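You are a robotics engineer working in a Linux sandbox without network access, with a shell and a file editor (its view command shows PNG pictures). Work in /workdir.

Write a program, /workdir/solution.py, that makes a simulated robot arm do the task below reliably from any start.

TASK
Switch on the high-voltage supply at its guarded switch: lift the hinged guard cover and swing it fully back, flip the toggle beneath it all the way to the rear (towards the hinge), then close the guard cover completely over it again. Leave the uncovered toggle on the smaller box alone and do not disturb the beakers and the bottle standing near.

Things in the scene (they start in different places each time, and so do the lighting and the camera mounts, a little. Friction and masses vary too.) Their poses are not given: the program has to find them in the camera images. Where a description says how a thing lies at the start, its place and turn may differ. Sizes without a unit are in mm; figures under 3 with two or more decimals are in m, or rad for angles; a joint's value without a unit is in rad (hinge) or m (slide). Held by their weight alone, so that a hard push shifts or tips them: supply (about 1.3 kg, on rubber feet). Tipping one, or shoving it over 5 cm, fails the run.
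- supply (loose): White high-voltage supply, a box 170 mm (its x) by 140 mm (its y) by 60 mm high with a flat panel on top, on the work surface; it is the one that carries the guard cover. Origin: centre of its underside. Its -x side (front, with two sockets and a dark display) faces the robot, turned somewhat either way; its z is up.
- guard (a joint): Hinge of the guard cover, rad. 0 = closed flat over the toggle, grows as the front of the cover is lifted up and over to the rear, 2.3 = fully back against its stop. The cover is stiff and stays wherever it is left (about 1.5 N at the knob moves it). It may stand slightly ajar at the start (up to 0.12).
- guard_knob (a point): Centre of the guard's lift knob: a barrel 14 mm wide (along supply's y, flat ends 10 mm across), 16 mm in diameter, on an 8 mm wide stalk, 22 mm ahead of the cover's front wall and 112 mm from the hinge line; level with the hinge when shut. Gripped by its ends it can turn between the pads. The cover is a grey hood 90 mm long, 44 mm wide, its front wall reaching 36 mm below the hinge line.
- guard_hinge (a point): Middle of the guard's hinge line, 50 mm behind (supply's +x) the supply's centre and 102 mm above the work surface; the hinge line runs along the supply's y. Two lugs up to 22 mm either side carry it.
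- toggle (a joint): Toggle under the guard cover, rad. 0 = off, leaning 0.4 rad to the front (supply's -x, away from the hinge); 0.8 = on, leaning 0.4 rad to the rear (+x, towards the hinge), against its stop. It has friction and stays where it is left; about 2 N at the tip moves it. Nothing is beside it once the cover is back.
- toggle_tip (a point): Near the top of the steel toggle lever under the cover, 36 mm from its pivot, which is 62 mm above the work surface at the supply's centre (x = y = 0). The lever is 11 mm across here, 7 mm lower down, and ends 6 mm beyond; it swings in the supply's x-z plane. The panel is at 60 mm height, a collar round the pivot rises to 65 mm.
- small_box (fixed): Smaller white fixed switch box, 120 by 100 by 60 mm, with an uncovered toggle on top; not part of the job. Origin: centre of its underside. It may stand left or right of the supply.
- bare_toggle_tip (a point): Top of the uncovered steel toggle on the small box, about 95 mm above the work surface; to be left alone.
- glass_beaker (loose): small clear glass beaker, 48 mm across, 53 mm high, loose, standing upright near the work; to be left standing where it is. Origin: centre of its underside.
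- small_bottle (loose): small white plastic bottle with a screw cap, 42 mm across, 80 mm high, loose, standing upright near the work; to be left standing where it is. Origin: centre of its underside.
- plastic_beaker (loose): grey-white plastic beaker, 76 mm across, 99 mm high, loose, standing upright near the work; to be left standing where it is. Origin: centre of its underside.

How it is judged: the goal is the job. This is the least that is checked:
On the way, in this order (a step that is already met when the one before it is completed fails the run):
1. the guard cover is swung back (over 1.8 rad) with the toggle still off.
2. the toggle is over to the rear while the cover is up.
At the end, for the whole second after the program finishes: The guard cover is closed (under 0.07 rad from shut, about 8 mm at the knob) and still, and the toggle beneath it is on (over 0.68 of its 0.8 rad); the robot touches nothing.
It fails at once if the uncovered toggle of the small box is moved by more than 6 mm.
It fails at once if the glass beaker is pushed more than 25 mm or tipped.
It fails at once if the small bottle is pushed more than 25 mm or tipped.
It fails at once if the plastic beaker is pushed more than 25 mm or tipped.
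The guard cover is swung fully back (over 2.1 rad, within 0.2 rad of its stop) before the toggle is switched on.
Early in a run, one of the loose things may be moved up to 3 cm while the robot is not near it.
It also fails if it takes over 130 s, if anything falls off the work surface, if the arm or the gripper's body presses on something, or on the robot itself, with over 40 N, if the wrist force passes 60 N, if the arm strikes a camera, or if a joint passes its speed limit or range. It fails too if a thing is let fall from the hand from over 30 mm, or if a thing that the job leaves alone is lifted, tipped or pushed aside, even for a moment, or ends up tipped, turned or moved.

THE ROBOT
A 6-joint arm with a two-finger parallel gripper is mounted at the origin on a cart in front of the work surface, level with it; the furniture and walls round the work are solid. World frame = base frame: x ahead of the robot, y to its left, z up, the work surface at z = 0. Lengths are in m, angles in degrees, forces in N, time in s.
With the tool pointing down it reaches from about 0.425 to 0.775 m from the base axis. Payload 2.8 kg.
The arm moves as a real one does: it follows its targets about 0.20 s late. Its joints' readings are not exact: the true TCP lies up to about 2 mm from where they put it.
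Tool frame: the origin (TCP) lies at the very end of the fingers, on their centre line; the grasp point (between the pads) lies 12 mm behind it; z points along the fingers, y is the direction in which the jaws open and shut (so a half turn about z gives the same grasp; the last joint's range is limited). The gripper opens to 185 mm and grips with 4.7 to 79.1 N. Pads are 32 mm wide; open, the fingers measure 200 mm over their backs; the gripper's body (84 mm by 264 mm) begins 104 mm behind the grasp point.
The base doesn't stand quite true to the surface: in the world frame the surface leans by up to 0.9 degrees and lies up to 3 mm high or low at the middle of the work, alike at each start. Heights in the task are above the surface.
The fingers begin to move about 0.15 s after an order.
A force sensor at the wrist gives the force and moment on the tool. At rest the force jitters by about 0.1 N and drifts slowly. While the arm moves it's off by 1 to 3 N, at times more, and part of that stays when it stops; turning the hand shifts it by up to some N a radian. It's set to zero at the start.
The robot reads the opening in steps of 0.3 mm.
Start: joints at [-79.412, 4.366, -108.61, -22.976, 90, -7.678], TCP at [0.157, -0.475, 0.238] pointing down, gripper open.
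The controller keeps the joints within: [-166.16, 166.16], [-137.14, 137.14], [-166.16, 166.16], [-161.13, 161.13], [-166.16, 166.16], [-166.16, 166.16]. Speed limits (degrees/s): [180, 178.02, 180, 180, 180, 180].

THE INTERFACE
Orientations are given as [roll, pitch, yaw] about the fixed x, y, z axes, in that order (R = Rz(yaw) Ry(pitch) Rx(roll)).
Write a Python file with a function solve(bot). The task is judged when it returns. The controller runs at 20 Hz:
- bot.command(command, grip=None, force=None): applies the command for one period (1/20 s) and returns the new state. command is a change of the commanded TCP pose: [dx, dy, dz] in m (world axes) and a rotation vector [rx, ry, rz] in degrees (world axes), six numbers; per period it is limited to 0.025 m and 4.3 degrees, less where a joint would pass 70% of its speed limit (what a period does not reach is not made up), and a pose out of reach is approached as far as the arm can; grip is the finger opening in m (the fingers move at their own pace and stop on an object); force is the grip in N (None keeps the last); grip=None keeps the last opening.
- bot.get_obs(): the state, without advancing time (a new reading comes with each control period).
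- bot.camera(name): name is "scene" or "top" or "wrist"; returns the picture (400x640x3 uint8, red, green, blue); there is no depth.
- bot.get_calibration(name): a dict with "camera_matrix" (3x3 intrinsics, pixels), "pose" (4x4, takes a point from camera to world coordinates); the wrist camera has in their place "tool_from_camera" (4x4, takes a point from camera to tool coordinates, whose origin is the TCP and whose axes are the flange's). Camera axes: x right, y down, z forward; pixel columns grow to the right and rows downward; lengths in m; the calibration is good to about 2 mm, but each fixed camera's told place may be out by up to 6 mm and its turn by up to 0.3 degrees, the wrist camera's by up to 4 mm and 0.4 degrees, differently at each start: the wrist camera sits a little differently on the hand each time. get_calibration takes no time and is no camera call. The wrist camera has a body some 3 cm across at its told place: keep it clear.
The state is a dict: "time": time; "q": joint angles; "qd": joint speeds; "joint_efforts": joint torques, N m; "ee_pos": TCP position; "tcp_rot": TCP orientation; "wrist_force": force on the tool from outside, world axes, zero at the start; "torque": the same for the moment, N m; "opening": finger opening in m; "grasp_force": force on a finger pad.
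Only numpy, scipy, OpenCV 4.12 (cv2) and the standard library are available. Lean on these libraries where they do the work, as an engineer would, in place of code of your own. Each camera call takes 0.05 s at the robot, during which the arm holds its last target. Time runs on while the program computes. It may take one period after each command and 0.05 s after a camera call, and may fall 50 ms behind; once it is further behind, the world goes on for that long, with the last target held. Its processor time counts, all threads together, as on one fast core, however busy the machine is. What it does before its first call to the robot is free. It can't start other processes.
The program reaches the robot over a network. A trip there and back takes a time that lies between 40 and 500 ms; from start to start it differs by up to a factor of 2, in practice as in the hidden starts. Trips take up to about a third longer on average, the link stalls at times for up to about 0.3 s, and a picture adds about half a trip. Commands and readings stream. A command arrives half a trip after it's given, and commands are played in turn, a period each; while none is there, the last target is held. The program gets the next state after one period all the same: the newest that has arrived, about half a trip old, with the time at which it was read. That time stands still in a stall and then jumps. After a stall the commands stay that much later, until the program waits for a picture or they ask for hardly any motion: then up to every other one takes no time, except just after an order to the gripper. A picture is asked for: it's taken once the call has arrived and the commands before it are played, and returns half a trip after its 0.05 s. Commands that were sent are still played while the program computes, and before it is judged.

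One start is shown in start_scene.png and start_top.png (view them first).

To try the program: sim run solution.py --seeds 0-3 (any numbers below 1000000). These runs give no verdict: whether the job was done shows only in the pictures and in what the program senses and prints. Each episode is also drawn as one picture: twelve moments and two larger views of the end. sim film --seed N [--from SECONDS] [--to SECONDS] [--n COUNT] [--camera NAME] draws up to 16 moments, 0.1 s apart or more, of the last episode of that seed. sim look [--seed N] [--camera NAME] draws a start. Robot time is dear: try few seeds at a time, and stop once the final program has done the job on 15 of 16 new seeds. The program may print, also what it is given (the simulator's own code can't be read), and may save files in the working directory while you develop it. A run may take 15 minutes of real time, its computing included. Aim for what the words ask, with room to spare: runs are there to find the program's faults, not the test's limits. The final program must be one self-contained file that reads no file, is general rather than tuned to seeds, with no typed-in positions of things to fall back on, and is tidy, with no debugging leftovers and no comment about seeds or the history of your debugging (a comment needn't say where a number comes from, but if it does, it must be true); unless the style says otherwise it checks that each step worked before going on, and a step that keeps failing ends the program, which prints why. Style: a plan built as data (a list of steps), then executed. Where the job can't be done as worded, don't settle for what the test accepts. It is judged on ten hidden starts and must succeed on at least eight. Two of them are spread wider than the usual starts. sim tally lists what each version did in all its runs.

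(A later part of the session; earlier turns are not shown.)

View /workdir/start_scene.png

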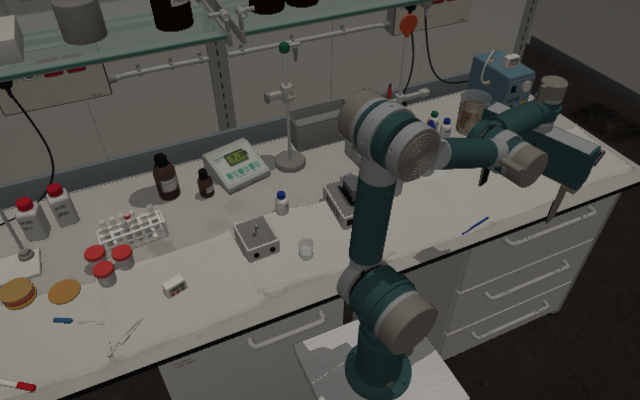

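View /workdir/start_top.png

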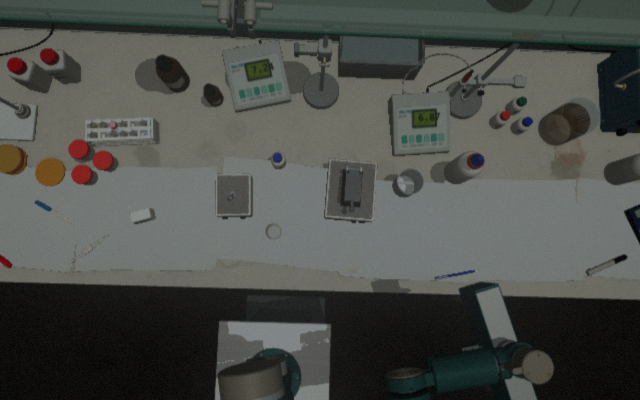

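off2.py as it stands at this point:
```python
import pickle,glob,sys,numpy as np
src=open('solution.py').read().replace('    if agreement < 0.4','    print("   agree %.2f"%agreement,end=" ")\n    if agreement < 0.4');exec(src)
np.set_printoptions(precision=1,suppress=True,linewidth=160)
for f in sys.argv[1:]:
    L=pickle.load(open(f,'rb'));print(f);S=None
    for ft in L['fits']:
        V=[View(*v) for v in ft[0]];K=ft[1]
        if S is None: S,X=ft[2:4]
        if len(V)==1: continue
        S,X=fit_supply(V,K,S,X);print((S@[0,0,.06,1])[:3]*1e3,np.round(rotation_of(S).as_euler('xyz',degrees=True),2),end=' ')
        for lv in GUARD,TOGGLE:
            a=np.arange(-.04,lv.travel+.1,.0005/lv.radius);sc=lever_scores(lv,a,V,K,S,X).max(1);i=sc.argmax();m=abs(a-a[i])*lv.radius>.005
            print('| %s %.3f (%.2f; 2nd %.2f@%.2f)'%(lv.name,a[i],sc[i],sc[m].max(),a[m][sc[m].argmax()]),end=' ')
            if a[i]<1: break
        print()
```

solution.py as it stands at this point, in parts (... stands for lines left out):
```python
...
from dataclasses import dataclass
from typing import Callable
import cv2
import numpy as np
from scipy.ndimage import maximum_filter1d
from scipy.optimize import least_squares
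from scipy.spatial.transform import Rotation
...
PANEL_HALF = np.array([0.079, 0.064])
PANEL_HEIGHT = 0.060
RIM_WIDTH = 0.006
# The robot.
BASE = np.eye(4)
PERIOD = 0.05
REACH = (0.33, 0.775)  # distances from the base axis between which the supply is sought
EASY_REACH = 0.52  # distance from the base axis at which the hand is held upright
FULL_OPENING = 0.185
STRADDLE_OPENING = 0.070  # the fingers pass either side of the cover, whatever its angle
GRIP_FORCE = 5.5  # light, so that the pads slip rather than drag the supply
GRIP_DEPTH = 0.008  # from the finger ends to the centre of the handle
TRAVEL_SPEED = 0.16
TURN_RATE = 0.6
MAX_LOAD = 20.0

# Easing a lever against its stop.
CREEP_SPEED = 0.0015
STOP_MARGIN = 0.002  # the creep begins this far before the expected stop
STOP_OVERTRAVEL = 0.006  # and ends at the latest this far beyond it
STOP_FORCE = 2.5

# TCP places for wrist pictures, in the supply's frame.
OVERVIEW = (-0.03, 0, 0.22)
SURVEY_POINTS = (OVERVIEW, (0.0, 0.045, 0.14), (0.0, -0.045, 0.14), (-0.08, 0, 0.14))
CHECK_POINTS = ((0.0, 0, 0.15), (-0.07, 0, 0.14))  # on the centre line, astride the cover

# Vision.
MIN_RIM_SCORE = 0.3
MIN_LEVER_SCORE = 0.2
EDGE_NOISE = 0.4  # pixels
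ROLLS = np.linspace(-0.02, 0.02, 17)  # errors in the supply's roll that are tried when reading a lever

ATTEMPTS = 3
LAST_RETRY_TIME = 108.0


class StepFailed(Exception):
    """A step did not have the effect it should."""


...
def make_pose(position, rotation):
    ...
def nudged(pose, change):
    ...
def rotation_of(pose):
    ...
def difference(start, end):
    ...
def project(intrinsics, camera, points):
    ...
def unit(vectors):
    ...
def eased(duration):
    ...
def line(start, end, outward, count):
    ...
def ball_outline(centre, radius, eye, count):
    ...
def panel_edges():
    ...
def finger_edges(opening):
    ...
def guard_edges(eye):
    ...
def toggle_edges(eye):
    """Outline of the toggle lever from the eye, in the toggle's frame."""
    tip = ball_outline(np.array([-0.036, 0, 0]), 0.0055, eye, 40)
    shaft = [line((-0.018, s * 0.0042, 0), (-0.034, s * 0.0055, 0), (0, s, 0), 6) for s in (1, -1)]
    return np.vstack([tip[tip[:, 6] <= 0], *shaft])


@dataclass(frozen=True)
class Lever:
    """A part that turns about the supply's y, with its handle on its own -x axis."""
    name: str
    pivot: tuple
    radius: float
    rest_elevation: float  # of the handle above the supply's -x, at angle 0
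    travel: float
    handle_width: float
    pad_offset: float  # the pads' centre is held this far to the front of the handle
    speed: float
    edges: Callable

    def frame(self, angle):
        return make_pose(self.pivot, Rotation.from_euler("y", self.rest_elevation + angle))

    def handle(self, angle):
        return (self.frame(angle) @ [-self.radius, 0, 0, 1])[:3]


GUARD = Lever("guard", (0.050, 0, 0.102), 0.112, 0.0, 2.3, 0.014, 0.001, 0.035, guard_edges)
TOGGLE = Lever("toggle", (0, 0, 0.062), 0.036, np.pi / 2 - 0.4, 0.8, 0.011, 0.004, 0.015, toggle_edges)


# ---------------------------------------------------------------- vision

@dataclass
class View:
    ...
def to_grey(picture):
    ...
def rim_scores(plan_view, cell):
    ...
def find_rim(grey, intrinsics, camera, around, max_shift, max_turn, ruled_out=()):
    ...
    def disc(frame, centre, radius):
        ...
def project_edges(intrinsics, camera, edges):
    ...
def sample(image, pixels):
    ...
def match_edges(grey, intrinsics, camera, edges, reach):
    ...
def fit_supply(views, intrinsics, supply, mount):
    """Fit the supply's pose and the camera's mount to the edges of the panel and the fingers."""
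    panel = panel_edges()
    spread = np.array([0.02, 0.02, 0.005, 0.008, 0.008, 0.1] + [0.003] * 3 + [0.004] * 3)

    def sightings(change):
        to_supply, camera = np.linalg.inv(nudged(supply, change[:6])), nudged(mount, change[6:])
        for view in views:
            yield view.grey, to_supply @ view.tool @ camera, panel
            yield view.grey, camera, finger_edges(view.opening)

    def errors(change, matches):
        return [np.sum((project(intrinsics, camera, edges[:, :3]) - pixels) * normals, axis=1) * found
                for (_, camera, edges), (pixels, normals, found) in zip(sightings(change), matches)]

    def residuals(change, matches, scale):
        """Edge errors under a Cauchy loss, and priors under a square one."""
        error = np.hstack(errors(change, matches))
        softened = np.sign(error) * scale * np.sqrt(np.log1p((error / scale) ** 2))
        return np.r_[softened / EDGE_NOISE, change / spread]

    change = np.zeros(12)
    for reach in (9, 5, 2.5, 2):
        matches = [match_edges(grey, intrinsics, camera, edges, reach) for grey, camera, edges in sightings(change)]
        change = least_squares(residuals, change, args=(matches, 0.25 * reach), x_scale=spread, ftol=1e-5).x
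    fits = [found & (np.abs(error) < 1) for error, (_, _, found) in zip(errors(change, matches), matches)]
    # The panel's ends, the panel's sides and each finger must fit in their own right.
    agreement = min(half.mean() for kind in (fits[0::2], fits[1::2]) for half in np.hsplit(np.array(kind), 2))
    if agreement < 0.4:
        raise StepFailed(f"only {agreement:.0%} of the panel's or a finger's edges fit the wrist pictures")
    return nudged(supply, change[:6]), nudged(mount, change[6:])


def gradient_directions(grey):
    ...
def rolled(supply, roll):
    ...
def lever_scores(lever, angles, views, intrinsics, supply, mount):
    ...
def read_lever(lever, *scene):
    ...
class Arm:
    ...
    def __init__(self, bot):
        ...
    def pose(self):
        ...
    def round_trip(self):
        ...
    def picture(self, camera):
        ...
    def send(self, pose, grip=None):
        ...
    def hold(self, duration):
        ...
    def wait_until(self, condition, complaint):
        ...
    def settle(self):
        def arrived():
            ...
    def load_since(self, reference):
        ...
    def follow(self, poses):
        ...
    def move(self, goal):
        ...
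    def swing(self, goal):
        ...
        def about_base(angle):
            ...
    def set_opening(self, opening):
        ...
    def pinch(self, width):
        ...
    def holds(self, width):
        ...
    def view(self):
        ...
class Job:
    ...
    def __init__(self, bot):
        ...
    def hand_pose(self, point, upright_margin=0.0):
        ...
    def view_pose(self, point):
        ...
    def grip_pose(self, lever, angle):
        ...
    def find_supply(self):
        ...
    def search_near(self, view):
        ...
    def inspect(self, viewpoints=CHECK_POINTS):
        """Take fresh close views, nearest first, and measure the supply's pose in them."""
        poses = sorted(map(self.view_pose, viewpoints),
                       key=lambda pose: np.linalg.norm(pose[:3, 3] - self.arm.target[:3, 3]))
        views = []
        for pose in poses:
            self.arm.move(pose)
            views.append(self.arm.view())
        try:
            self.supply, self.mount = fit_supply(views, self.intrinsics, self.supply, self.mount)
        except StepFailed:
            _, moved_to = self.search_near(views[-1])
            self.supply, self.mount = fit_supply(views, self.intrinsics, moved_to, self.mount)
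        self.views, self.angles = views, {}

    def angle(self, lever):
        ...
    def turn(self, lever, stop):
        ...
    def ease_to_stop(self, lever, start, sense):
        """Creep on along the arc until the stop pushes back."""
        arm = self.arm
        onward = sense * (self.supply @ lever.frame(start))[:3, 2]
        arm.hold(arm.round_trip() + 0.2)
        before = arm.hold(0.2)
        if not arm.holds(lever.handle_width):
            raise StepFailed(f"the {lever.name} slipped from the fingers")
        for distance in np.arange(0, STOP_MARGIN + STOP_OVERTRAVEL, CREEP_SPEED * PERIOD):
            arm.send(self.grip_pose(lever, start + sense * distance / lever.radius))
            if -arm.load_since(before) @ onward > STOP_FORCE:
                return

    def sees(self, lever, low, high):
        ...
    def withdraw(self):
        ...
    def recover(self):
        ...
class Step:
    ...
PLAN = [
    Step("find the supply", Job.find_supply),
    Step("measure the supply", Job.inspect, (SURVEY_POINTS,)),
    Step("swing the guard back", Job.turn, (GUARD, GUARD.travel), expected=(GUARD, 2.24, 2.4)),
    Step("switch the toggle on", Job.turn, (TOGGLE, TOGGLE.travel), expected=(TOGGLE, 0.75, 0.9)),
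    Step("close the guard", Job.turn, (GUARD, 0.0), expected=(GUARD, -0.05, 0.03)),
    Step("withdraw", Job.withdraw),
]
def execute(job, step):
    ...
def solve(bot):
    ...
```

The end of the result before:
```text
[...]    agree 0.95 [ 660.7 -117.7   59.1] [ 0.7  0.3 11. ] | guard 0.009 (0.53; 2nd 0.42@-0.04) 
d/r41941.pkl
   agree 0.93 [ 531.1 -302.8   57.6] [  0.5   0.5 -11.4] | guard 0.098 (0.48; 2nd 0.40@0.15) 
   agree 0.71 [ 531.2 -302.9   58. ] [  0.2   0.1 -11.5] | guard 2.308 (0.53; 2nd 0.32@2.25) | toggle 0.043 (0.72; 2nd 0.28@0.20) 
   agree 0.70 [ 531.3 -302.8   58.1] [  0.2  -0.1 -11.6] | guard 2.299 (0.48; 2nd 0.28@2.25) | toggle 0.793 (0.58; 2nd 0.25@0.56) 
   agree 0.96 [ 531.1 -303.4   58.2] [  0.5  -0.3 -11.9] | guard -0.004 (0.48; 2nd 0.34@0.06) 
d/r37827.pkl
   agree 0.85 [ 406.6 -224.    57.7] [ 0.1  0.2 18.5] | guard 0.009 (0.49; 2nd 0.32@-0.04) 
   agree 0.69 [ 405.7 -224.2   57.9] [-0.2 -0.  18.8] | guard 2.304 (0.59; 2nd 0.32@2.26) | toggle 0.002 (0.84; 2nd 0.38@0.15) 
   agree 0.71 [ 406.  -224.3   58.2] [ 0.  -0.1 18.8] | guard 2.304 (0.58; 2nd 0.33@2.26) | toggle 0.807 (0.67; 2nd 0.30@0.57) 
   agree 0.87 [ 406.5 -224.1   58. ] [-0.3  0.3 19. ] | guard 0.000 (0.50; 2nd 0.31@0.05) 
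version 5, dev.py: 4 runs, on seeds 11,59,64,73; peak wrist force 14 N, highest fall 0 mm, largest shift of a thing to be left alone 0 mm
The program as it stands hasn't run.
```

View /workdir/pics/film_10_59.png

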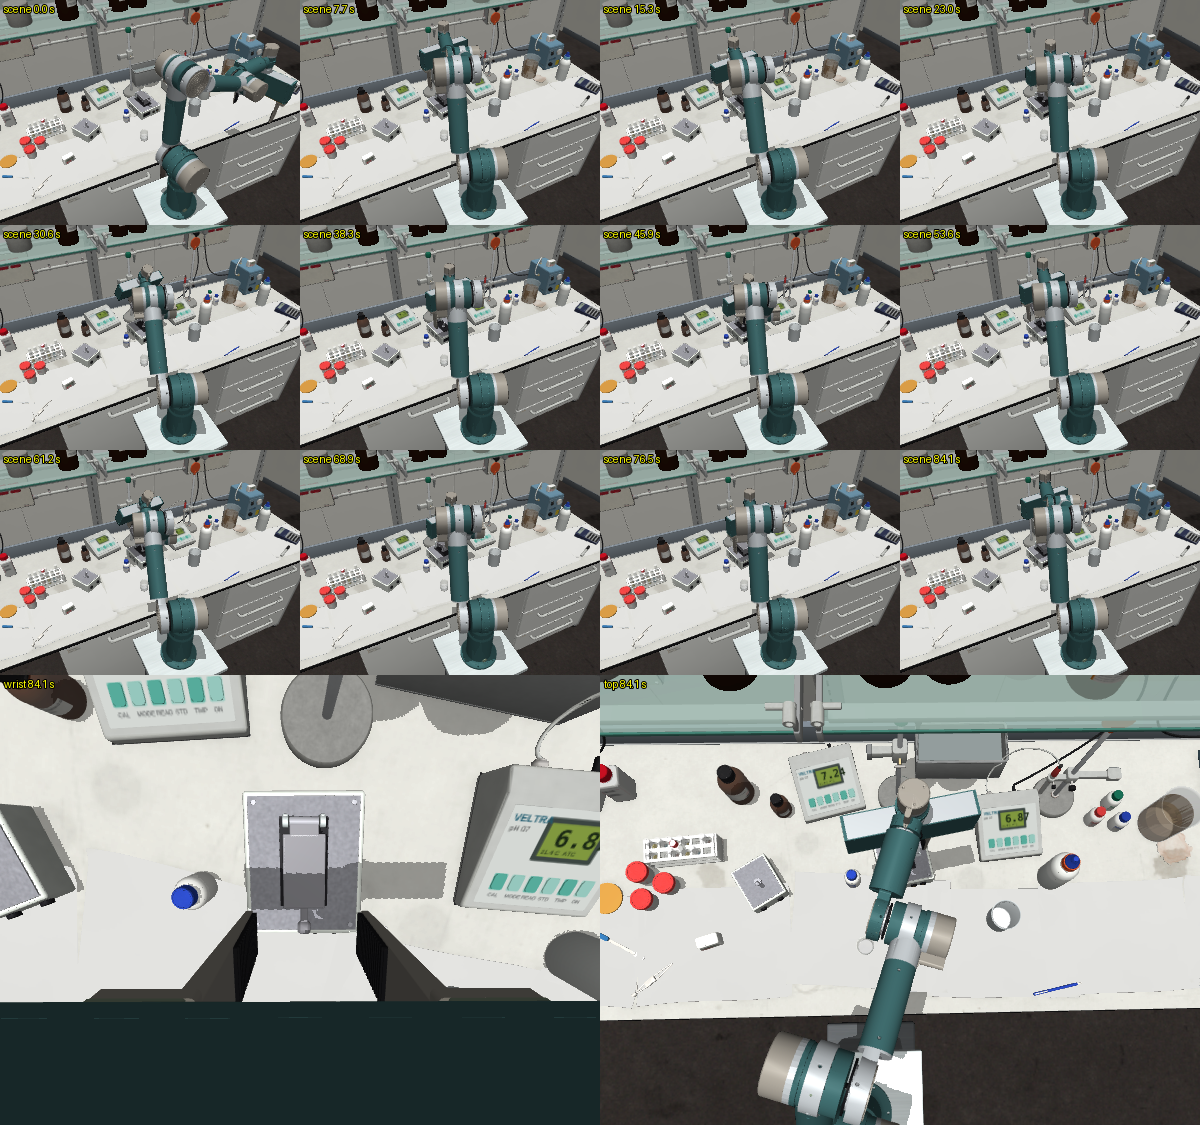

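```bash
cd /workdir; python3 - <<'E'
s=open('solution.py').read()
def rep(a,b):
    global s
    assert s.count(a)==1,a
    s=s.replace(a,b)
def between(a,b,new):
    global s
    i=s.index(a);j=s.index(b,i);s=s[:i]+new+s[j:]
between('STOP_OVERTRAVEL =','STOP_FORCE =','')
rep('STOP_OVERTRAVEL','lever.overtravel')
rep('    speed: float\n','    speed: float\n    overtravel: float  # the creep ends at the latest this far beyond the expected stop\n')
between('GUARD = Lever','\n\n# -----','''GUARD = Lever("guard", pivot=(0.050, 0, 0.102), radius=0.112, rest_elevation=0.0, travel=2.3,
              handle_width=0.014, pad_offset=0.001, speed=0.035, overtravel=0.005, edges=guard_edges)
TOGGLE = Lever("toggle", pivot=(0, 0, 0.062), radius=0.036, rest_elevation=np.pi / 2 - 0.4, travel=0.8,
               handle_width=0.011, pad_offset=0.004, speed=0.015, overtravel=0.0025, edges=toggle_edges)
''')
rep('GRIP_FORCE = 5.5','GRIP_FORCE = 5.0')
between('SURVEY_POINTS =','\n# Vision','''CHECK_POINTS = ((0.0, 0, 0.15), (-0.07, 0, 0.14))  # on the centre line, astride the cover
SURVEY_POINTS = ((-0.02, 0.05, 0.21), (-0.02, -0.05, 0.21)) + CHECK_POINTS
''')
between("    # The panel's ends, the","    return nudged(supply, change[:6]), nudged",'''    # The panel's ends, the panel's sides and each finger must fit in their own right, in every view.
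    agreement = min(half.mean() for fit in fits for half in np.split(fit, 2))
    if agreement < MIN_AGREEMENT:
        raise StepFailed(f"only {agreement:.0%} of the panel's or a finger's edges fit a wrist picture")
''')
rep('MIN_LEVER_SCORE = 0.2\n','MIN_AGREEMENT = 0.3\nMIN_LEVER_SCORE = 0.2\n')
rep('''        self.views, self.angles = views, {}
''','''        self.views, self.angles = views, {}
        print(f"  the supply is at x = {self.supply[0, 3]:.4f}, y = {self.supply[1, 3]:.4f}")
''')
rep('LAST_RETRY_TIME = 108.0','LAST_RETRY_TIME = 105.0')
open('solution.py','w').write(s)
E
sed -i 's/agreement < 0.4/agreement < MIN_AGREEMENT/g' off2.py; python3 off2.py d/r*.pkl | awk '/agree/{printf $2" "}'; echo; cat solution.py
```

```text
0.90 0.68 0.70 0.93 0.92 0.72 0.72 0.65 0.70 0.67 0.72 0.83 0.65 0.67 0.70 0.73 0.87 0.70 0.68 0.93 0.77 0.73 0.47 0.50 0.68 0.50 0.68 0.73 0.67 0.68 0.72 0.72 0.68 0.93 0.70 0.68 0.93 
"""Switch on the guarded high-voltage supply: open the guard, flip the toggle, shut the guard.

The top camera finds the supply roughly. The wrist camera, calibrated against the fingers,
then measures its pose and the angles of guard and toggle. Each of the two is pinched lightly,
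led along its arc and eased against its stop by feel, and the result is checked by eye.

Lengths are in m and angles in rad. A pose is a 4x4 matrix.
"""
from dataclasses import dataclass
from typing import Callable

import cv2
import numpy as np
from scipy.ndimage import maximum_filter1d
from scipy.optimize import least_squares
from scipy.spatial.transform import Rotation

# The supply's top: a grey panel inside a white rim.
PANEL_HALF = np.array([0.079, 0.064])
PANEL_HEIGHT = 0.060
RIM_WIDTH = 0.006

# The robot.
BASE = np.eye(4)
PERIOD = 0.05
REACH = (0.33, 0.775)  # distances from the base axis between which the supply is sought
EASY_REACH = 0.52  # distance from the base axis at which the hand is held upright
FULL_OPENING = 0.185
STRADDLE_OPENING = 0.070  # the fingers pass either side of the cover, whatever its angle
GRIP_FORCE = 5.0  # light, so that the pads slip rather than drag the supply
GRIP_DEPTH = 0.008  # from the finger ends to the centre of the handle
TRAVEL_SPEED = 0.16
TURN_RATE = 0.6
MAX_LOAD = 20.0

# Easing a lever against its stop.
CREEP_SPEED = 0.0015
STOP_MARGIN = 0.002  # the creep begins this far before the expected stop
STOP_FORCE = 2.5

# TCP places for wrist pictures, in the supply's frame.
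OVERVIEW = (-0.03, 0, 0.22)
CHECK_POINTS = ((0.0, 0, 0.15), (-0.07, 0, 0.14))  # on the centre line, astride the cover
SURVEY_POINTS = ((-0.02, 0.05, 0.21), (-0.02, -0.05, 0.21)) + CHECK_POINTS

# Vision.
MIN_RIM_SCORE = 0.3
MIN_AGREEMENT = 0.3
MIN_LEVER_SCORE = 0.2
EDGE_NOISE = 0.4  # pixels
ROLLS = np.linspace(-0.02, 0.02, 17)  # errors in the supply's roll that are tried when reading a lever

ATTEMPTS = 3
LAST_RETRY_TIME = 105.0


class StepFailed(Exception):
    """A step did not have the effect it should."""


# ---------------------------------------------------------------- geometry

def make_pose(position, rotation):
    pose = np.eye(4)
    pose[:3, :3] = rotation.as_matrix()
    pose[:3, 3] = position
    return pose


def nudged(pose, change):
    """The pose after a shift and a rotation vector, both in its own axes."""
    return pose @ make_pose(change[:3], Rotation.from_rotvec(change[3:]))


def rotation_of(pose):
    return Rotation.from_matrix(pose[:3, :3])


def difference(start, end):
    """Shift and rotation vector, in world axes, that lead from one pose to another."""
    return end[:3, 3] - start[:3, 3], (rotation_of(end) * rotation_of(start).inv()).as_rotvec()


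def project(intrinsics, camera, points):
    local = (points - camera[:3, 3]) @ camera[:3, :3]
    return local[:, :2] / local[:, 2:] * np.diag(intrinsics)[:2] + intrinsics[:2, 2]


def unit(vectors):
    return vectors / np.linalg.norm(vectors, axis=-1, keepdims=True)


def eased(duration):
    """Progress from 0 to 1, one value a period, with a gentle start and end."""
    count = max(int(duration / PERIOD), 8)
    return (1 - np.cos(np.linspace(0, np.pi, count + 1)[1:])) / 2


# ---------------------------------------------------------------- edge models
# An edge model has one row for each sample: point, direction of the edge, outward direction.

def line(start, end, outward, count):
    along = unit(np.subtract(end, start))
    return np.hstack([np.linspace(start, end, count), np.tile(np.r_[along, outward], (count, 1))])


def ball_outline(centre, radius, eye, count):
    sight = unit(centre - eye)
    across = unit(np.cross(sight, [0, 1, 0]))
    turn = np.linspace(0, 2 * np.pi, count, endpoint=False)[:, None]
    outward = np.cos(turn) * across + np.sin(turn) * np.cross(sight, across)
    return np.hstack([centre + radius * outward, np.cross(sight, outward), outward])


def panel_edges():
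    """Border of the panel, in the supply's frame: first the ends, then the sides."""
    (x, y), z = PANEL_HALF, PANEL_HEIGHT
    ends = [line((s * x, -0.8 * y, z), (s * x, 0.8 * y, z), (s, 0, 0), 30) for s in (1, -1)]
    sides = [line((-0.8 * x, s * y, z), (0.8 * x, s * y, z), (0, s, 0), 30) for s in (1, -1)]
    return np.vstack(ends + sides)


def finger_edges(opening):
    """Outline of the open fingers as the wrist camera sees it, in the tool's frame."""
    edges = []
    for s in (1, -1):
        y = s * opening / 2
        edges += [line((-0.012, y, 0), (0.012, y, 0), (0, -s, 0), 15),
                  line((-0.0144, y, -0.005), (-0.0144, y, -0.06), (-1, 0, 0), 15),
                  line((0.016, y + s * 0.0082, -0.005), (0.016, y + s * 0.0117, -0.07), (1, 0, 0), 15)]
    return np.vstack(edges)


def guard_edges(eye):
    """Edges of cover, stalk and knob that show from the eye, in the guard's frame."""
    front, top, bottom, half = -0.090, 0.003, -0.036, 0.022
    knob = ball_outline(np.array([-0.112, 0, 0]), 0.008, eye, 40)
    knob[:, 1] = np.clip(knob[:, 1], -0.007, 0.007)
    edges = [knob, line((front, -half, top), (front, half, top), (-1, 0, 0), 14)]
    sees_top, sees_front = eye[2] > top, eye[0] < front
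    if sees_front:
        edges.append(line((front, -half, bottom), (front, half, bottom), (0, 0, -1), 8))
    for s in (1, -1):
        edges.append(line((-0.093, s * 0.004, 0), (-0.103, s * 0.004, 0), (0, s, 0), 5))
        if sees_top:
            edges.append(line((-0.016, s * half, top), (front, s * half, top), (0, s, 0), 8))
        if sees_front:
            edges.append(line((front, s * half, top), (front, s * half, bottom), (0, s, 0), 6))
    return np.vstack(edges)


def toggle_edges(eye):
    """Outline of the toggle lever from the eye, in the toggle's frame."""
    tip = ball_outline(np.array([-0.036, 0, 0]), 0.0055, eye, 40)
    shaft = [line((-0.018, s * 0.0042, 0), (-0.034, s * 0.0055, 0), (0, s, 0), 6) for s in (1, -1)]
    return np.vstack([tip[tip[:, 6] <= 0], *shaft])


@dataclass(frozen=True)
class Lever:
    """A part that turns about the supply's y, with its handle on its own -x axis."""
    name: str
    pivot: tuple
    radius: float
    rest_elevation: float  # of the handle above the supply's -x, at angle 0
    travel: float
    handle_width: float
    pad_offset: float  # the pads' centre is held this far to the front of the handle
    speed: float
    overtravel: float  # the creep ends at the latest this far beyond the expected stop
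    edges: Callable

    def frame(self, angle):
        return make_pose(self.pivot, Rotation.from_euler("y", self.rest_elevation + angle))

    def handle(self, angle):
        return (self.frame(angle) @ [-self.radius, 0, 0, 1])[:3]


GUARD = Lever("guard", pivot=(0.050, 0, 0.102), radius=0.112, rest_elevation=0.0, travel=2.3,
              handle_width=0.014, pad_offset=0.001, speed=0.035, overtravel=0.005, edges=guard_edges)
TOGGLE = Lever("toggle", pivot=(0, 0, 0.062), radius=0.036, rest_elevation=np.pi / 2 - 0.4, travel=0.8,
               handle_width=0.011, pad_offset=0.004, speed=0.015, overtravel=0.0025, edges=toggle_edges)


# ---------------------------------------------------------------- vision

@dataclass
class View:
    """A wrist picture and the state of the hand when it was taken."""
    grey: np.ndarray
    tool: np.ndarray
    opening: float


def to_grey(picture):
    return cv2.cvtColor(picture, cv2.COLOR_RGB2GRAY).astype(np.float32)


def rim_scores(plan_view, cell):
    """How well the supply's rim, square to the axes, fits round each cell of a log-grey plan view."""
    gap = round(1.2 * RIM_WIDTH / cell)
    half_x, half_y = np.round((PANEL_HALF + 0.4 * RIM_WIDTH) / cell).astype(int)
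    sides = []
    for axis, offset, window in ((1, half_x, (1, 2 * (half_y - gap) + 1)),
                                 (0, half_y, (2 * (half_x - gap) + 1, 1))):
        for s in (1, -1):
            over_panel = np.clip((plan_view - np.roll(plan_view, s * gap, axis)) / 0.10, -1, 1)
            over_bench = np.clip((plan_view - np.roll(plan_view, -s * gap, axis)) / 0.05, -1, 1)
            sides.append(np.roll(cv2.blur(0.7 * over_panel + 0.3 * over_bench, window), -s * offset, axis))
    return (np.mean(sides, axis=0) + np.min(sides, axis=0)) / 2


def find_rim(grey, intrinsics, camera, around, max_shift, max_turn, ruled_out=()):
    """Best match for the supply within a shift and a turn of a pose: (score up to 1, pose)."""
    cell = 0.002
    n = int((max_shift + 0.1) / cell)
    size = (2 * n + 1, 2 * n + 1)
    from_cell = np.array([[cell, 0, -n * cell], [0, cell, -n * cell], [0, 0, PANEL_HEIGHT], [0, 0, 1]])
    log_grey = np.log(grey + 8)

    def disc(frame, centre, radius):
        i, j = np.linalg.solve(frame, centre[:, 3])[:2] / cell + n
        return cv2.circle(np.zeros(size, np.uint8), (round(i), round(j)), round(radius / cell), 255, -1)

    matches = []
    for turn in np.arange(-max_turn, max_turn, 0.025):
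        frame = nudged(around, [0, 0, 0, 0, 0, turn])
        homography = intrinsics @ (np.linalg.inv(camera) @ frame @ from_cell)[:3]
        plan_view = cv2.warpPerspective(log_grey, homography, size, flags=cv2.INTER_LINEAR | cv2.WARP_INVERSE_MAP,
                                        borderMode=cv2.BORDER_REPLICATE)
        allowed = disc(frame, around, max_shift) & disc(frame, BASE, REACH[1]) & ~disc(frame, BASE, REACH[0])
        for pose in ruled_out:
            allowed &= ~disc(frame, pose, 0.05)
        _, score, _, (i, j) = cv2.minMaxLoc(rim_scores(plan_view, cell), allowed)
        matches.append((score, nudged(frame, [(i - n) * cell, (j - n) * cell, 0, 0, 0, 0])))
    return max(matches, key=lambda match: match[0])


def project_edges(intrinsics, camera, edges):
    """Pixels of an edge model, and their outward normals."""
    points = edges[:, :3]
    pixels = project(intrinsics, camera, points)
    along = project(intrinsics, camera, points + 1e-3 * edges[:, 3:6]) - pixels
    outward = project(intrinsics, camera, points + 1e-3 * edges[:, 6:]) - pixels
    normals = unit(along[:, ::-1] * [1, -1])
    return pixels, np.where(np.sum(normals * outward, axis=1, keepdims=True) < 0, -normals, normals)


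def sample(image, pixels):
    return cv2.remap(image, pixels.astype(np.float32), None, cv2.INTER_CUBIC, borderMode=cv2.BORDER_REPLICATE)


def match_edges(grey, intrinsics, camera, edges, reach):
    """Innermost clear outward rise in brightness within reach of each sample: pixels, normals, found."""
    pixels, normals = project_edges(intrinsics, camera, edges)
    offsets = np.arange(-reach - 0.8, reach + 0.85, 0.1)
    profiles = sample(grey, pixels[:, None] + normals[:, None] * offsets[:, None])
    rise = profiles[:, 16:] - profiles[:, :-16]
    peaks = (rise == maximum_filter1d(rise, 15)) & (rise > np.maximum(4, 0.18 * rise.max(axis=1, keepdims=True)))
    peaks[:, [0, -1]] = False
    return pixels + normals * offsets[8 + peaks.argmax(axis=1), None], normals, peaks.any(axis=1)


def fit_supply(views, intrinsics, supply, mount):
    """Fit the supply's pose and the camera's mount to the edges of the panel and the fingers."""
    panel = panel_edges()
    spread = np.array([0.02, 0.02, 0.005, 0.008, 0.008, 0.1] + [0.003] * 3 + [0.004] * 3)

    def sightings(change):
        to_supply, camera = np.linalg.inv(nudged(supply, change[:6])), nudged(mount, change[6:])
        for view in views:
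            yield view.grey, to_supply @ view.tool @ camera, panel
            yield view.grey, camera, finger_edges(view.opening)

    def errors(change, matches):
        return [np.sum((project(intrinsics, camera, edges[:, :3]) - pixels) * normals, axis=1) * found
                for (_, camera, edges), (pixels, normals, found) in zip(sightings(change), matches)]

    def residuals(change, matches, scale):
        """Edge errors under a Cauchy loss, and priors under a square one."""
        error = np.hstack(errors(change, matches))
        softened = np.sign(error) * scale * np.sqrt(np.log1p((error / scale) ** 2))
        return np.r_[softened / EDGE_NOISE, change / spread]

    change = np.zeros(12)
    for reach in (9, 5, 2.5, 2):
        matches = [match_edges(grey, intrinsics, camera, edges, reach) for grey, camera, edges in sightings(change)]
        change = least_squares(residuals, change, args=(matches, 0.25 * reach), x_scale=spread, ftol=1e-5).x
    fits = [found & (np.abs(error) < 1) for error, (_, _, found) in zip(errors(change, matches), matches)]
    # The panel's ends, the panel's sides and each finger must fit in their own right, in every view.
    agreement = min(half.mean() for fit in fits for half in np.split(fit, 2))
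    if agreement < MIN_AGREEMENT:
        raise StepFailed(f"only {agreement:.0%} of the panel's or a finger's edges fit a wrist picture")
    return nudged(supply, change[:6]), nudged(mount, change[6:])


def gradient_directions(grey):
    """Brightness gradient, of length near 1 on any clear edge and near 0 on plain surfaces."""
    log_grey = np.log(grey + 8)
    gradient = np.dstack([cv2.Scharr(log_grey, -1, 1, 0), cv2.Scharr(log_grey, -1, 0, 1)]) / 32
    length = np.linalg.norm(gradient, axis=2)
    return gradient / (cv2.dilate(length, np.ones((3, 3))) + 0.015)[..., None]


def rolled(supply, roll):
    """The supply's pose after a slight roll about the centre line of its panel."""
    return nudged(supply, [0, roll * PANEL_HEIGHT, 0, roll, 0, 0])


def lever_scores(lever, angles, views, intrinsics, supply, mount):
    """How well the lever's edges fit the views, from 0 to 1, for each angle and each of ROLLS."""
    hits, counts = np.zeros((2, len(angles), len(ROLLS)))
    to_lever = [np.linalg.inv(lever.frame(angle)) for angle in angles]
    for view in views:
        directions = gradient_directions(view.grey)
        cameras = np.linalg.inv([supply, rolled(supply, ROLLS[-1])]) @ view.tool @ mount
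        for i, transform in enumerate(to_lever):
            camera, camera_if_rolled = transform @ cameras
            edges = lever.edges(camera[:3, 3])
            pixels, normals = project_edges(intrinsics, camera, edges)
            drift = (project(intrinsics, camera_if_rolled, edges[:, :3]) - pixels) / ROLLS[-1]
            fit = np.sum(sample(directions, pixels + ROLLS[:, None, None] * drift) * normals, axis=2) ** 2
            in_picture = np.all((pixels > 0) & (pixels < view.grey.shape[::-1]), axis=1)
            hits[i] += fit[:, in_picture].sum(axis=1)
            counts[i] += in_picture.sum()
    return hits / np.maximum(counts, 60)


def read_lever(lever, *scene):
    """The lever's angle, searched over its whole travel, and the roll of the supply that suits it."""
    step = 0.001 / lever.radius
    coarse = np.arange(-4 * step, lever.travel + 5 * step, step)
    fine = coarse[lever_scores(lever, coarse, *scene).max(axis=1).argmax()] + np.linspace(-step, step, 9)
    _, score, _, (roll_index, angle_index) = cv2.minMaxLoc(lever_scores(lever, fine, *scene))
    if score < MIN_LEVER_SCORE:
        raise StepFailed(f"the {lever.name} cannot be made out in the wrist pictures")
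    return fine[angle_index], ROLLS[roll_index]


# ---------------------------------------------------------------- motion

class Arm:
    """Streams targets to the robot and keeps track of the commanded pose."""

    def __init__(self, bot):
        self.bot = bot
        self.state = bot.get_obs()
        self.target = self.pose()
        self.picture_times = []

    def pose(self):
        return make_pose(self.state["ee_pos"], Rotation.from_euler("xyz", self.state["tcp_rot"], degrees=True))

    def round_trip(self):
        """Delay of the link: a picture takes a trip and a half and one period."""
        return (np.median(self.picture_times) - PERIOD) / 1.5

    def picture(self, camera):
        before = self.bot.get_obs()["time"]
        picture = self.bot.camera(camera)
        self.state = self.bot.get_obs()
        self.picture_times.append(self.state["time"] - before)
        return to_grey(picture)

    def send(self, pose, grip=None):
        shift, turn = difference(self.target, pose)
        self.state = self.bot.command(np.r_[shift, np.degrees(turn)], grip=grip, force=GRIP_FORCE)
        self.target = pose

    def hold(self, duration):
        """Stay put; returns the mean wrist force meanwhile."""
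        forces = []
        for _ in range(int(np.ceil(duration / PERIOD))):
            self.send(self.target)
            forces.append(self.state["wrist_force"])
        return np.mean(forces, axis=0)

    def wait_until(self, condition, complaint):
        for _ in range(int(3.0 / PERIOD)):
            self.send(self.target)
            if condition():
                return
        raise StepFailed(complaint)

    def settle(self):
        def arrived():
            shift, _ = difference(self.target, self.pose())
            return np.linalg.norm(shift) < 0.003 and np.max(np.abs(self.state["qd"])) < 0.6
        self.hold(0.3)
        self.wait_until(arrived, "the arm does not reach its target")

    def load_since(self, reference):
        """Change of the wrist force; one that no part of the job needs fails the step."""
        load = self.state["wrist_force"] - reference
        if np.linalg.norm(load) > MAX_LOAD:
            raise StepFailed("the hand met an unexpected resistance")
        return load

    def follow(self, poses):
        """Play a path, and give it up if the hand meets something."""
        start_force = self.state["wrist_force"]
        for pose in poses:
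            self.send(pose)
            self.load_since(start_force)

    def move(self, goal):
        """Straight move."""
        start = self.target
        shift, turn = difference(start, goal)
        duration = max(np.linalg.norm(shift) / TRAVEL_SPEED, np.linalg.norm(turn) / TURN_RATE) + 0.4
        self.follow(make_pose(start[:3, 3] + s * shift, Rotation.from_rotvec(s * turn) * rotation_of(start))
                    for s in eased(duration))

    def swing(self, goal):
        """Long move, which goes round the base instead of cutting across towards it."""
        def about_base(angle):
            return make_pose((0, 0, 0), Rotation.from_euler("z", angle))
        start = self.target
        sweep = np.arctan2(goal[1, 3], goal[0, 3]) - np.arctan2(start[1, 3], start[0, 3])
        shift, turn = difference(start, about_base(-sweep) @ goal)
        duration = max(np.linalg.norm(goal[:3, 3] - start[:3, 3]) / TRAVEL_SPEED,
                       np.linalg.norm(turn) / TURN_RATE) + 0.4
        self.follow(about_base(s * sweep)
                    @ make_pose(start[:3, 3] + s * shift, Rotation.from_rotvec(s * turn) * rotation_of(start))
                    for s in eased(duration))

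    def set_opening(self, opening):
        self.send(self.target, grip=opening)
        self.wait_until(lambda: abs(self.state["opening"] - opening) < 0.002, "the fingers are blocked")

    def pinch(self, width):
        """Close gently on a thing of known width."""
        self.set_opening(width + 0.008)
        for opening in np.arange(width + 0.008, width - 0.004, -0.0008):
            self.send(self.target, grip=opening)
        self.send(self.target, grip=0.0)
        self.hold(self.round_trip() + 0.3)

    def holds(self, width):
        return abs(self.state["opening"] - width) < 0.0025 and self.state["grasp_force"] > GRIP_FORCE / 3

    def view(self):
        """Wrist picture with the arm at rest and the fingers wide open."""
        self.set_opening(FULL_OPENING)
        self.settle()
        grey = cv2.GaussianBlur(self.picture("wrist"), (0, 0), 0.6)
        self.hold(PERIOD)
        self.target = self.pose()
        return View(grey, self.target, self.state["opening"])


# ---------------------------------------------------------------- the job

class Job:
    """What is known about the supply, and the actions and checks that the plan is made of."""

    def __init__(self, bot):
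        self.arm = Arm(bot)
        self.home = self.arm.target
        self.top = {key: np.array(value) for key, value in bot.get_calibration("top").items()}
        wrist = bot.get_calibration("wrist")
        self.intrinsics = np.array(wrist["camera_matrix"])
        self.mount = np.array(wrist["tool_from_camera"])
        self.supply = None
        self.false_finds = []
        self.views = []
        self.angles = {}

    def hand_pose(self, point, upright_margin=0.0):
        """Hand at a point of the supply's frame, with the jaws along its y.

        Far out, beyond the margin, the hand leans so that the wrist stays back from shelves and
        stands; close in it leans the other way, so that the arm does not fold onto itself.
        """
        position = (self.supply @ [*point, 1])[:3]
        stretch = np.hypot(*position[:2]) - EASY_REACH
        stretch -= np.clip(stretch, 0, upright_margin)
        lean = np.clip(8.3 * stretch * abs(stretch), -0.25, 0.65)
        return make_pose(position, rotation_of(self.supply) * Rotation.from_euler("xy", [np.pi, -lean]))

    def view_pose(self, point):
        """For pictures the hand leans less, or its body would hide the front of the panel."""
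        return self.hand_pose(point, upright_margin=0.09)

    def grip_pose(self, lever, angle):
        return nudged(self.hand_pose(lever.handle(angle)), [-lever.pad_offset, 0, GRIP_DEPTH, 0, 0, 0])

    def find_supply(self):
        """Find the supply from above, go there and find it again with the wrist camera."""
        if self.supply is not None:
            self.arm.swing(self.home)
            self.arm.settle()
        ahead = nudged(BASE, [EASY_REACH, 0, 0, 0, 0, 0])
        score, rough = find_rim(self.arm.picture("top"), self.top["camera_matrix"], self.top["pose"],
                                ahead, 0.38, 0.95, self.false_finds)
        if score < MIN_RIM_SCORE:
            raise StepFailed("the top camera shows no supply within reach")
        self.supply = rough
        self.arm.swing(self.view_pose(OVERVIEW))
        score, self.supply = self.search_near(self.arm.view())
        if score < MIN_RIM_SCORE:
            self.false_finds.append(rough)
            raise StepFailed("what the top camera found is not the supply")

    def search_near(self, view):
        return find_rim(view.grey, self.intrinsics, view.tool @ self.mount, self.supply, 0.06, 0.35)

    def inspect(self, viewpoints=CHECK_POINTS):
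        """Take fresh close views, nearest first, and measure the supply's pose in them."""
        poses = sorted(map(self.view_pose, viewpoints),
                       key=lambda pose: np.linalg.norm(pose[:3, 3] - self.arm.target[:3, 3]))
        views = []
        for pose in poses:
            self.arm.move(pose)
            views.append(self.arm.view())
        try:
            self.supply, self.mount = fit_supply(views, self.intrinsics, self.supply, self.mount)
        except StepFailed:
            _, moved_to = self.search_near(views[-1])
            self.supply, self.mount = fit_supply(views, self.intrinsics, moved_to, self.mount)
        self.views, self.angles = views, {}
        print(f"  the supply is at x = {self.supply[0, 3]:.4f}, y = {self.supply[1, 3]:.4f}")

    def angle(self, lever):
        """The lever's angle as seen since the supply was last touched."""
        if not self.views:
            self.inspect()
        if lever not in self.angles:
            self.angles[lever], roll = read_lever(lever, self.views, self.intrinsics, self.supply, self.mount)
            # A handle high above the panel shows the roll better than the panel does.
            if lever.handle(self.angles[lever])[2] > PANEL_HEIGHT + 0.1:
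                self.supply = rolled(self.supply, roll)
        return self.angles[lever]

    def turn(self, lever, stop):
        """Pinch the lever's handle, lead it to the stop at the given angle and let go."""
        arm = self.arm
        start = np.clip(self.angle(lever), 0, lever.travel)
        sense = 1 if stop > 0 else -1
        near = stop - sense * STOP_MARGIN / lever.radius
        arm.set_opening(STRADDLE_OPENING)
        arm.move(self.grip_pose(lever, start))
        arm.settle()
        arm.pinch(lever.handle_width)
        if not arm.holds(lever.handle_width):
            raise StepFailed(f"the fingers missed the {lever.name}")
        duration = abs(near - start) * lever.radius / lever.speed
        arm.follow(self.grip_pose(lever, start + s * (near - start)) for s in eased(duration))
        self.ease_to_stop(lever, near, sense)
        arm.set_opening(STRADDLE_OPENING)
        self.views = []

    def ease_to_stop(self, lever, start, sense):
        """Creep on along the arc until the stop pushes back."""
        arm = self.arm
        onward = sense * (self.supply @ lever.frame(start))[:3, 2]
        arm.hold(arm.round_trip() + 0.2)
        before = arm.hold(0.2)
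        if not arm.holds(lever.handle_width):
            raise StepFailed(f"the {lever.name} slipped from the fingers")
        for distance in np.arange(0, STOP_MARGIN + lever.overtravel, CREEP_SPEED * PERIOD):
            arm.send(self.grip_pose(lever, start + sense * distance / lever.radius))
            if -arm.load_since(before) @ onward > STOP_FORCE:
                return

    def sees(self, lever, low, high):
        """Whether the pictures show the lever within a range of angles."""
        angle = self.angle(lever)
        print(f"  the {lever.name} is at {angle:.3f} rad")
        return low <= angle <= high

    def withdraw(self):
        """Let go and lift the hand clear of the supply."""
        self.arm.set_opening(STRADDLE_OPENING)
        self.arm.move(self.view_pose(OVERVIEW))
        self.arm.settle()

    def recover(self):
        """After a failure: let go, take up the arm's real pose and forget what was seen."""
        self.arm.send(self.arm.target, grip=STRADDLE_OPENING)
        self.arm.hold(self.arm.round_trip() + 0.6)
        self.arm.target = self.arm.pose()
        self.views = []


@dataclass(frozen=True)
class Step:
    name: str
    action: Callable
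    arguments: tuple = ()
    expected: tuple = ()  # lever, lowest and highest angle, to be seen after the action


PLAN = [
    Step("find the supply", Job.find_supply),
    Step("measure the supply", Job.inspect, (SURVEY_POINTS,)),
    Step("swing the guard back", Job.turn, (GUARD, GUARD.travel), expected=(GUARD, 2.24, 2.4)),
    Step("switch the toggle on", Job.turn, (TOGGLE, TOGGLE.travel), expected=(TOGGLE, 0.75, 0.9)),
    Step("close the guard", Job.turn, (GUARD, 0.0), expected=(GUARD, -0.05, 0.03)),
    Step("withdraw", Job.withdraw),
]


def execute(job, step):
    """Do a step and check it, with a few attempts; returns whether it worked."""
    for attempt in range(ATTEMPTS):
        print(f"{job.arm.state['time']:.1f} s: {step.name}")
        try:
            if attempt and step.expected and job.sees(*step.expected):
                return True
            step.action(job, *step.arguments)
            if step.expected and not job.sees(*step.expected):
                raise StepFailed("it is not at its stop")
            return True
        except StepFailed as failure:
            print(f"  failed: {failure}")
            job.recover()
        if job.arm.state["time"] > LAST_RETRY_TIME:
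            print("  no time is left for another attempt")
            break
    return False


def solve(bot):
    job = Job(bot)
    for step in PLAN:
        if not execute(job, step):
            print(f"Stopped: could not {step.name}.")
            return
    print("Done: the supply is on and its guard is closed.")
```

```bash
cd /workdir; sim run solution.py --seeds 1000-1005 | tee b1.txt | grep -v ' s: '
```

```text
seed 1000: ran (81.94 s, 2.26 s of it while the program computed)
  peaks (forces smoothed over 0.04 s; joint_speed as a share of its limit): {'wrist_N': 10.37, 'joint_speed': 0.15}
  printed:
      the supply is at x = 0.5041, y = -0.2312
      the supply is at x = 0.5032, y = -0.2311
      the guard is at 2.299 rad
      the supply is at x = 0.5034, y = -0.2313
      the toggle is at 0.799 rad
      the supply is at x = 0.5037, y = -0.2317
      the guard is at 0.007 rad
    Done: the supply is on and its guard is closed.
seed 1001: ran (82.13 s, 2.36 s of it while the program computed)
  peaks (forces smoothed over 0.04 s; joint_speed as a share of its limit): {'wrist_N': 11.63, 'joint_speed': 0.16}
  printed:
      the supply is at x = 0.5194, y = 0.1048
      the supply is at x = 0.5182, y = 0.1042
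      the guard is at 2.297 rad
      the supply is at x = 0.5182, y = 0.1042
      the toggle is at 0.812 rad
      the supply is at x = 0.5181, y = 0.1043
      the guard is at 0.004 rad
    Done: the supply is on and its guard is closed.
seed 1002: ran (87.71 s, 2.63 s of it while the program computed)
  peaks (forces smoothed over 0.04 s; joint_speed as a share of its limit): {'wrist_N': 11.79, 'joint_speed': 0.18}
  printed:
      the supply is at x = 0.4787, y = -0.1079
      the supply is at x = 0.4801, y = -0.1108
      the guard is at 2.299 rad
      the supply is at x = 0.4802, y = -0.1118
      the toggle is at 0.799 rad
      the supply is at x = 0.4797, y = -0.1113
      the guard is at 0.011 rad
    Done: the supply is on and its guard is closed.
seed 1003: ran (92.12 s, 2.38 s of it while the program computed)
  peaks (forces smoothed over 0.04 s; joint_speed as a share of its limit): {'wrist_N': 11.06, 'joint_speed': 0.18}
  printed:
      the supply is at x = 0.4686, y = 0.1560
      the supply is at x = 0.4680, y = 0.1564
      the guard is at 2.306 rad
      the supply is at x = 0.4681, y = 0.1560
      the toggle is at 0.806 rad
      the supply is at x = 0.4679, y = 0.1556
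      the guard is at 0.007 rad
    Done: the supply is on and its guard is closed.
seed 1004: ran (93.37 s, 2.36 s of it while the program computed)
  peaks (forces smoothed over 0.04 s; joint_speed as a share of its limit): {'wrist_N': 10.84, 'joint_speed': 0.16}
  printed:
      the supply is at x = 0.5439, y = 0.1290
      the supply is at x = 0.5432, y = 0.1304
      the guard is at 2.292 rad
      the supply is at x = 0.5442, y = 0.1308
      the toggle is at 0.806 rad
      the supply is at x = 0.5449, y = 0.1314
      the guard is at 0.004 rad
    Done: the supply is on and its guard is closed.
seed 1005: ran (82.26 s, 2.52 s of it while the program computed)
  peaks (forces smoothed over 0.04 s; joint_speed as a share of its limit): {'wrist_N': 10.44, 'joint_speed': 0.17}
  printed:
      the supply is at x = 0.5042, y = 0.1768
      the supply is at x = 0.5034, y = 0.1772
      the guard is at 2.297 rad
      the supply is at x = 0.5034, y = 0.1771
      the toggle is at 0.812 rad
      the supply is at x = 0.5030, y = 0.1764
      the guard is at 0.007 rad
    Done: the supply is on and its guard is closed.
seed 1000 drawn, picture: /workdir/pics/film_16_1000.png
seed 1001 drawn, picture: /workdir/pics/film_16_1001.png
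seed 1002 drawn, picture: /workdir/pics/film_16_1002.png
seed 1003 drawn, picture: /workdir/pics/film_16_1003.png
seed 1004 drawn, picture: /workdir/pics/film_16_1004.png
seed 1005 drawn, picture: /workdir/pics/film_16_1005.png
6 run
```

```bash
cd /workdir; sim run solution.py --seeds 1006-1010 > b2.txt; grep -E 'ran|peaks|guard is at|toggle is at|fail|Stop|Done|Error' b2.txt; p=$(sim film --seed 1002 --from 20 --to 86 --n 16 --camera wrist | grep -o '/workdir[^ ]*png'); cp $p m.png
```

View /workdir/m.png

```text
seed 1006: ran (88.59 s, 2.38 s of it while the program computed)
  peaks (forces smoothed over 0.04 s; joint_speed as a share of its limit): {'wrist_N': 10.73, 'joint_speed': 0.18}
      the guard is at 2.295 rad
      the toggle is at 0.806 rad
      the guard is at 0.009 rad
    Done: the supply is on and its guard is closed.
seed 1007: ran (80.07 s, 2.61 s of it while the program computed)
  peaks (forces smoothed over 0.04 s; joint_speed as a share of its limit): {'wrist_N': 10.81, 'joint_speed': 0.18}
      the guard is at 2.315 rad
      the toggle is at 0.806 rad
      the guard is at 0.002 rad
    Done: the supply is on and its guard is closed.
seed 1008: ran (82.5 s, 2.58 s of it while the program computed)
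  peaks (forces smoothed over 0.04 s; joint_speed as a share of its limit): {'wrist_N': 12.47, 'joint_speed': 0.15}
      the guard is at 2.299 rad
      the toggle is at 0.799 rad
      the guard is at 0.011 rad
    Done: the supply is on and its guard is closed.
seed 1009: ran (20.95 s, 1.94 s of it while the program computed)
  peaks (forces smoothed over 0.04 s; joint_speed as a share of its limit): {'wrist_N': 0.45, 'joint_speed': 0.17}
      failed: what the top camera found is not the supply
      failed: the top camera shows no supply within reach
      failed: the top camera shows no supply within reach
    Stopped: could not find the supply.
seed 1010: ran (81.97 s, 2.46 s of it while the program computed)
  peaks (forces smoothed over 0.04 s; joint_speed as a share of its limit): {'wrist_N': 10.07, 'joint_speed': 0.16}
      the guard is at 2.292 rad
      the toggle is at 0.799 rad
      the guard is at 0.004 rad
    Done: the supply is on and its guard is closed.
```

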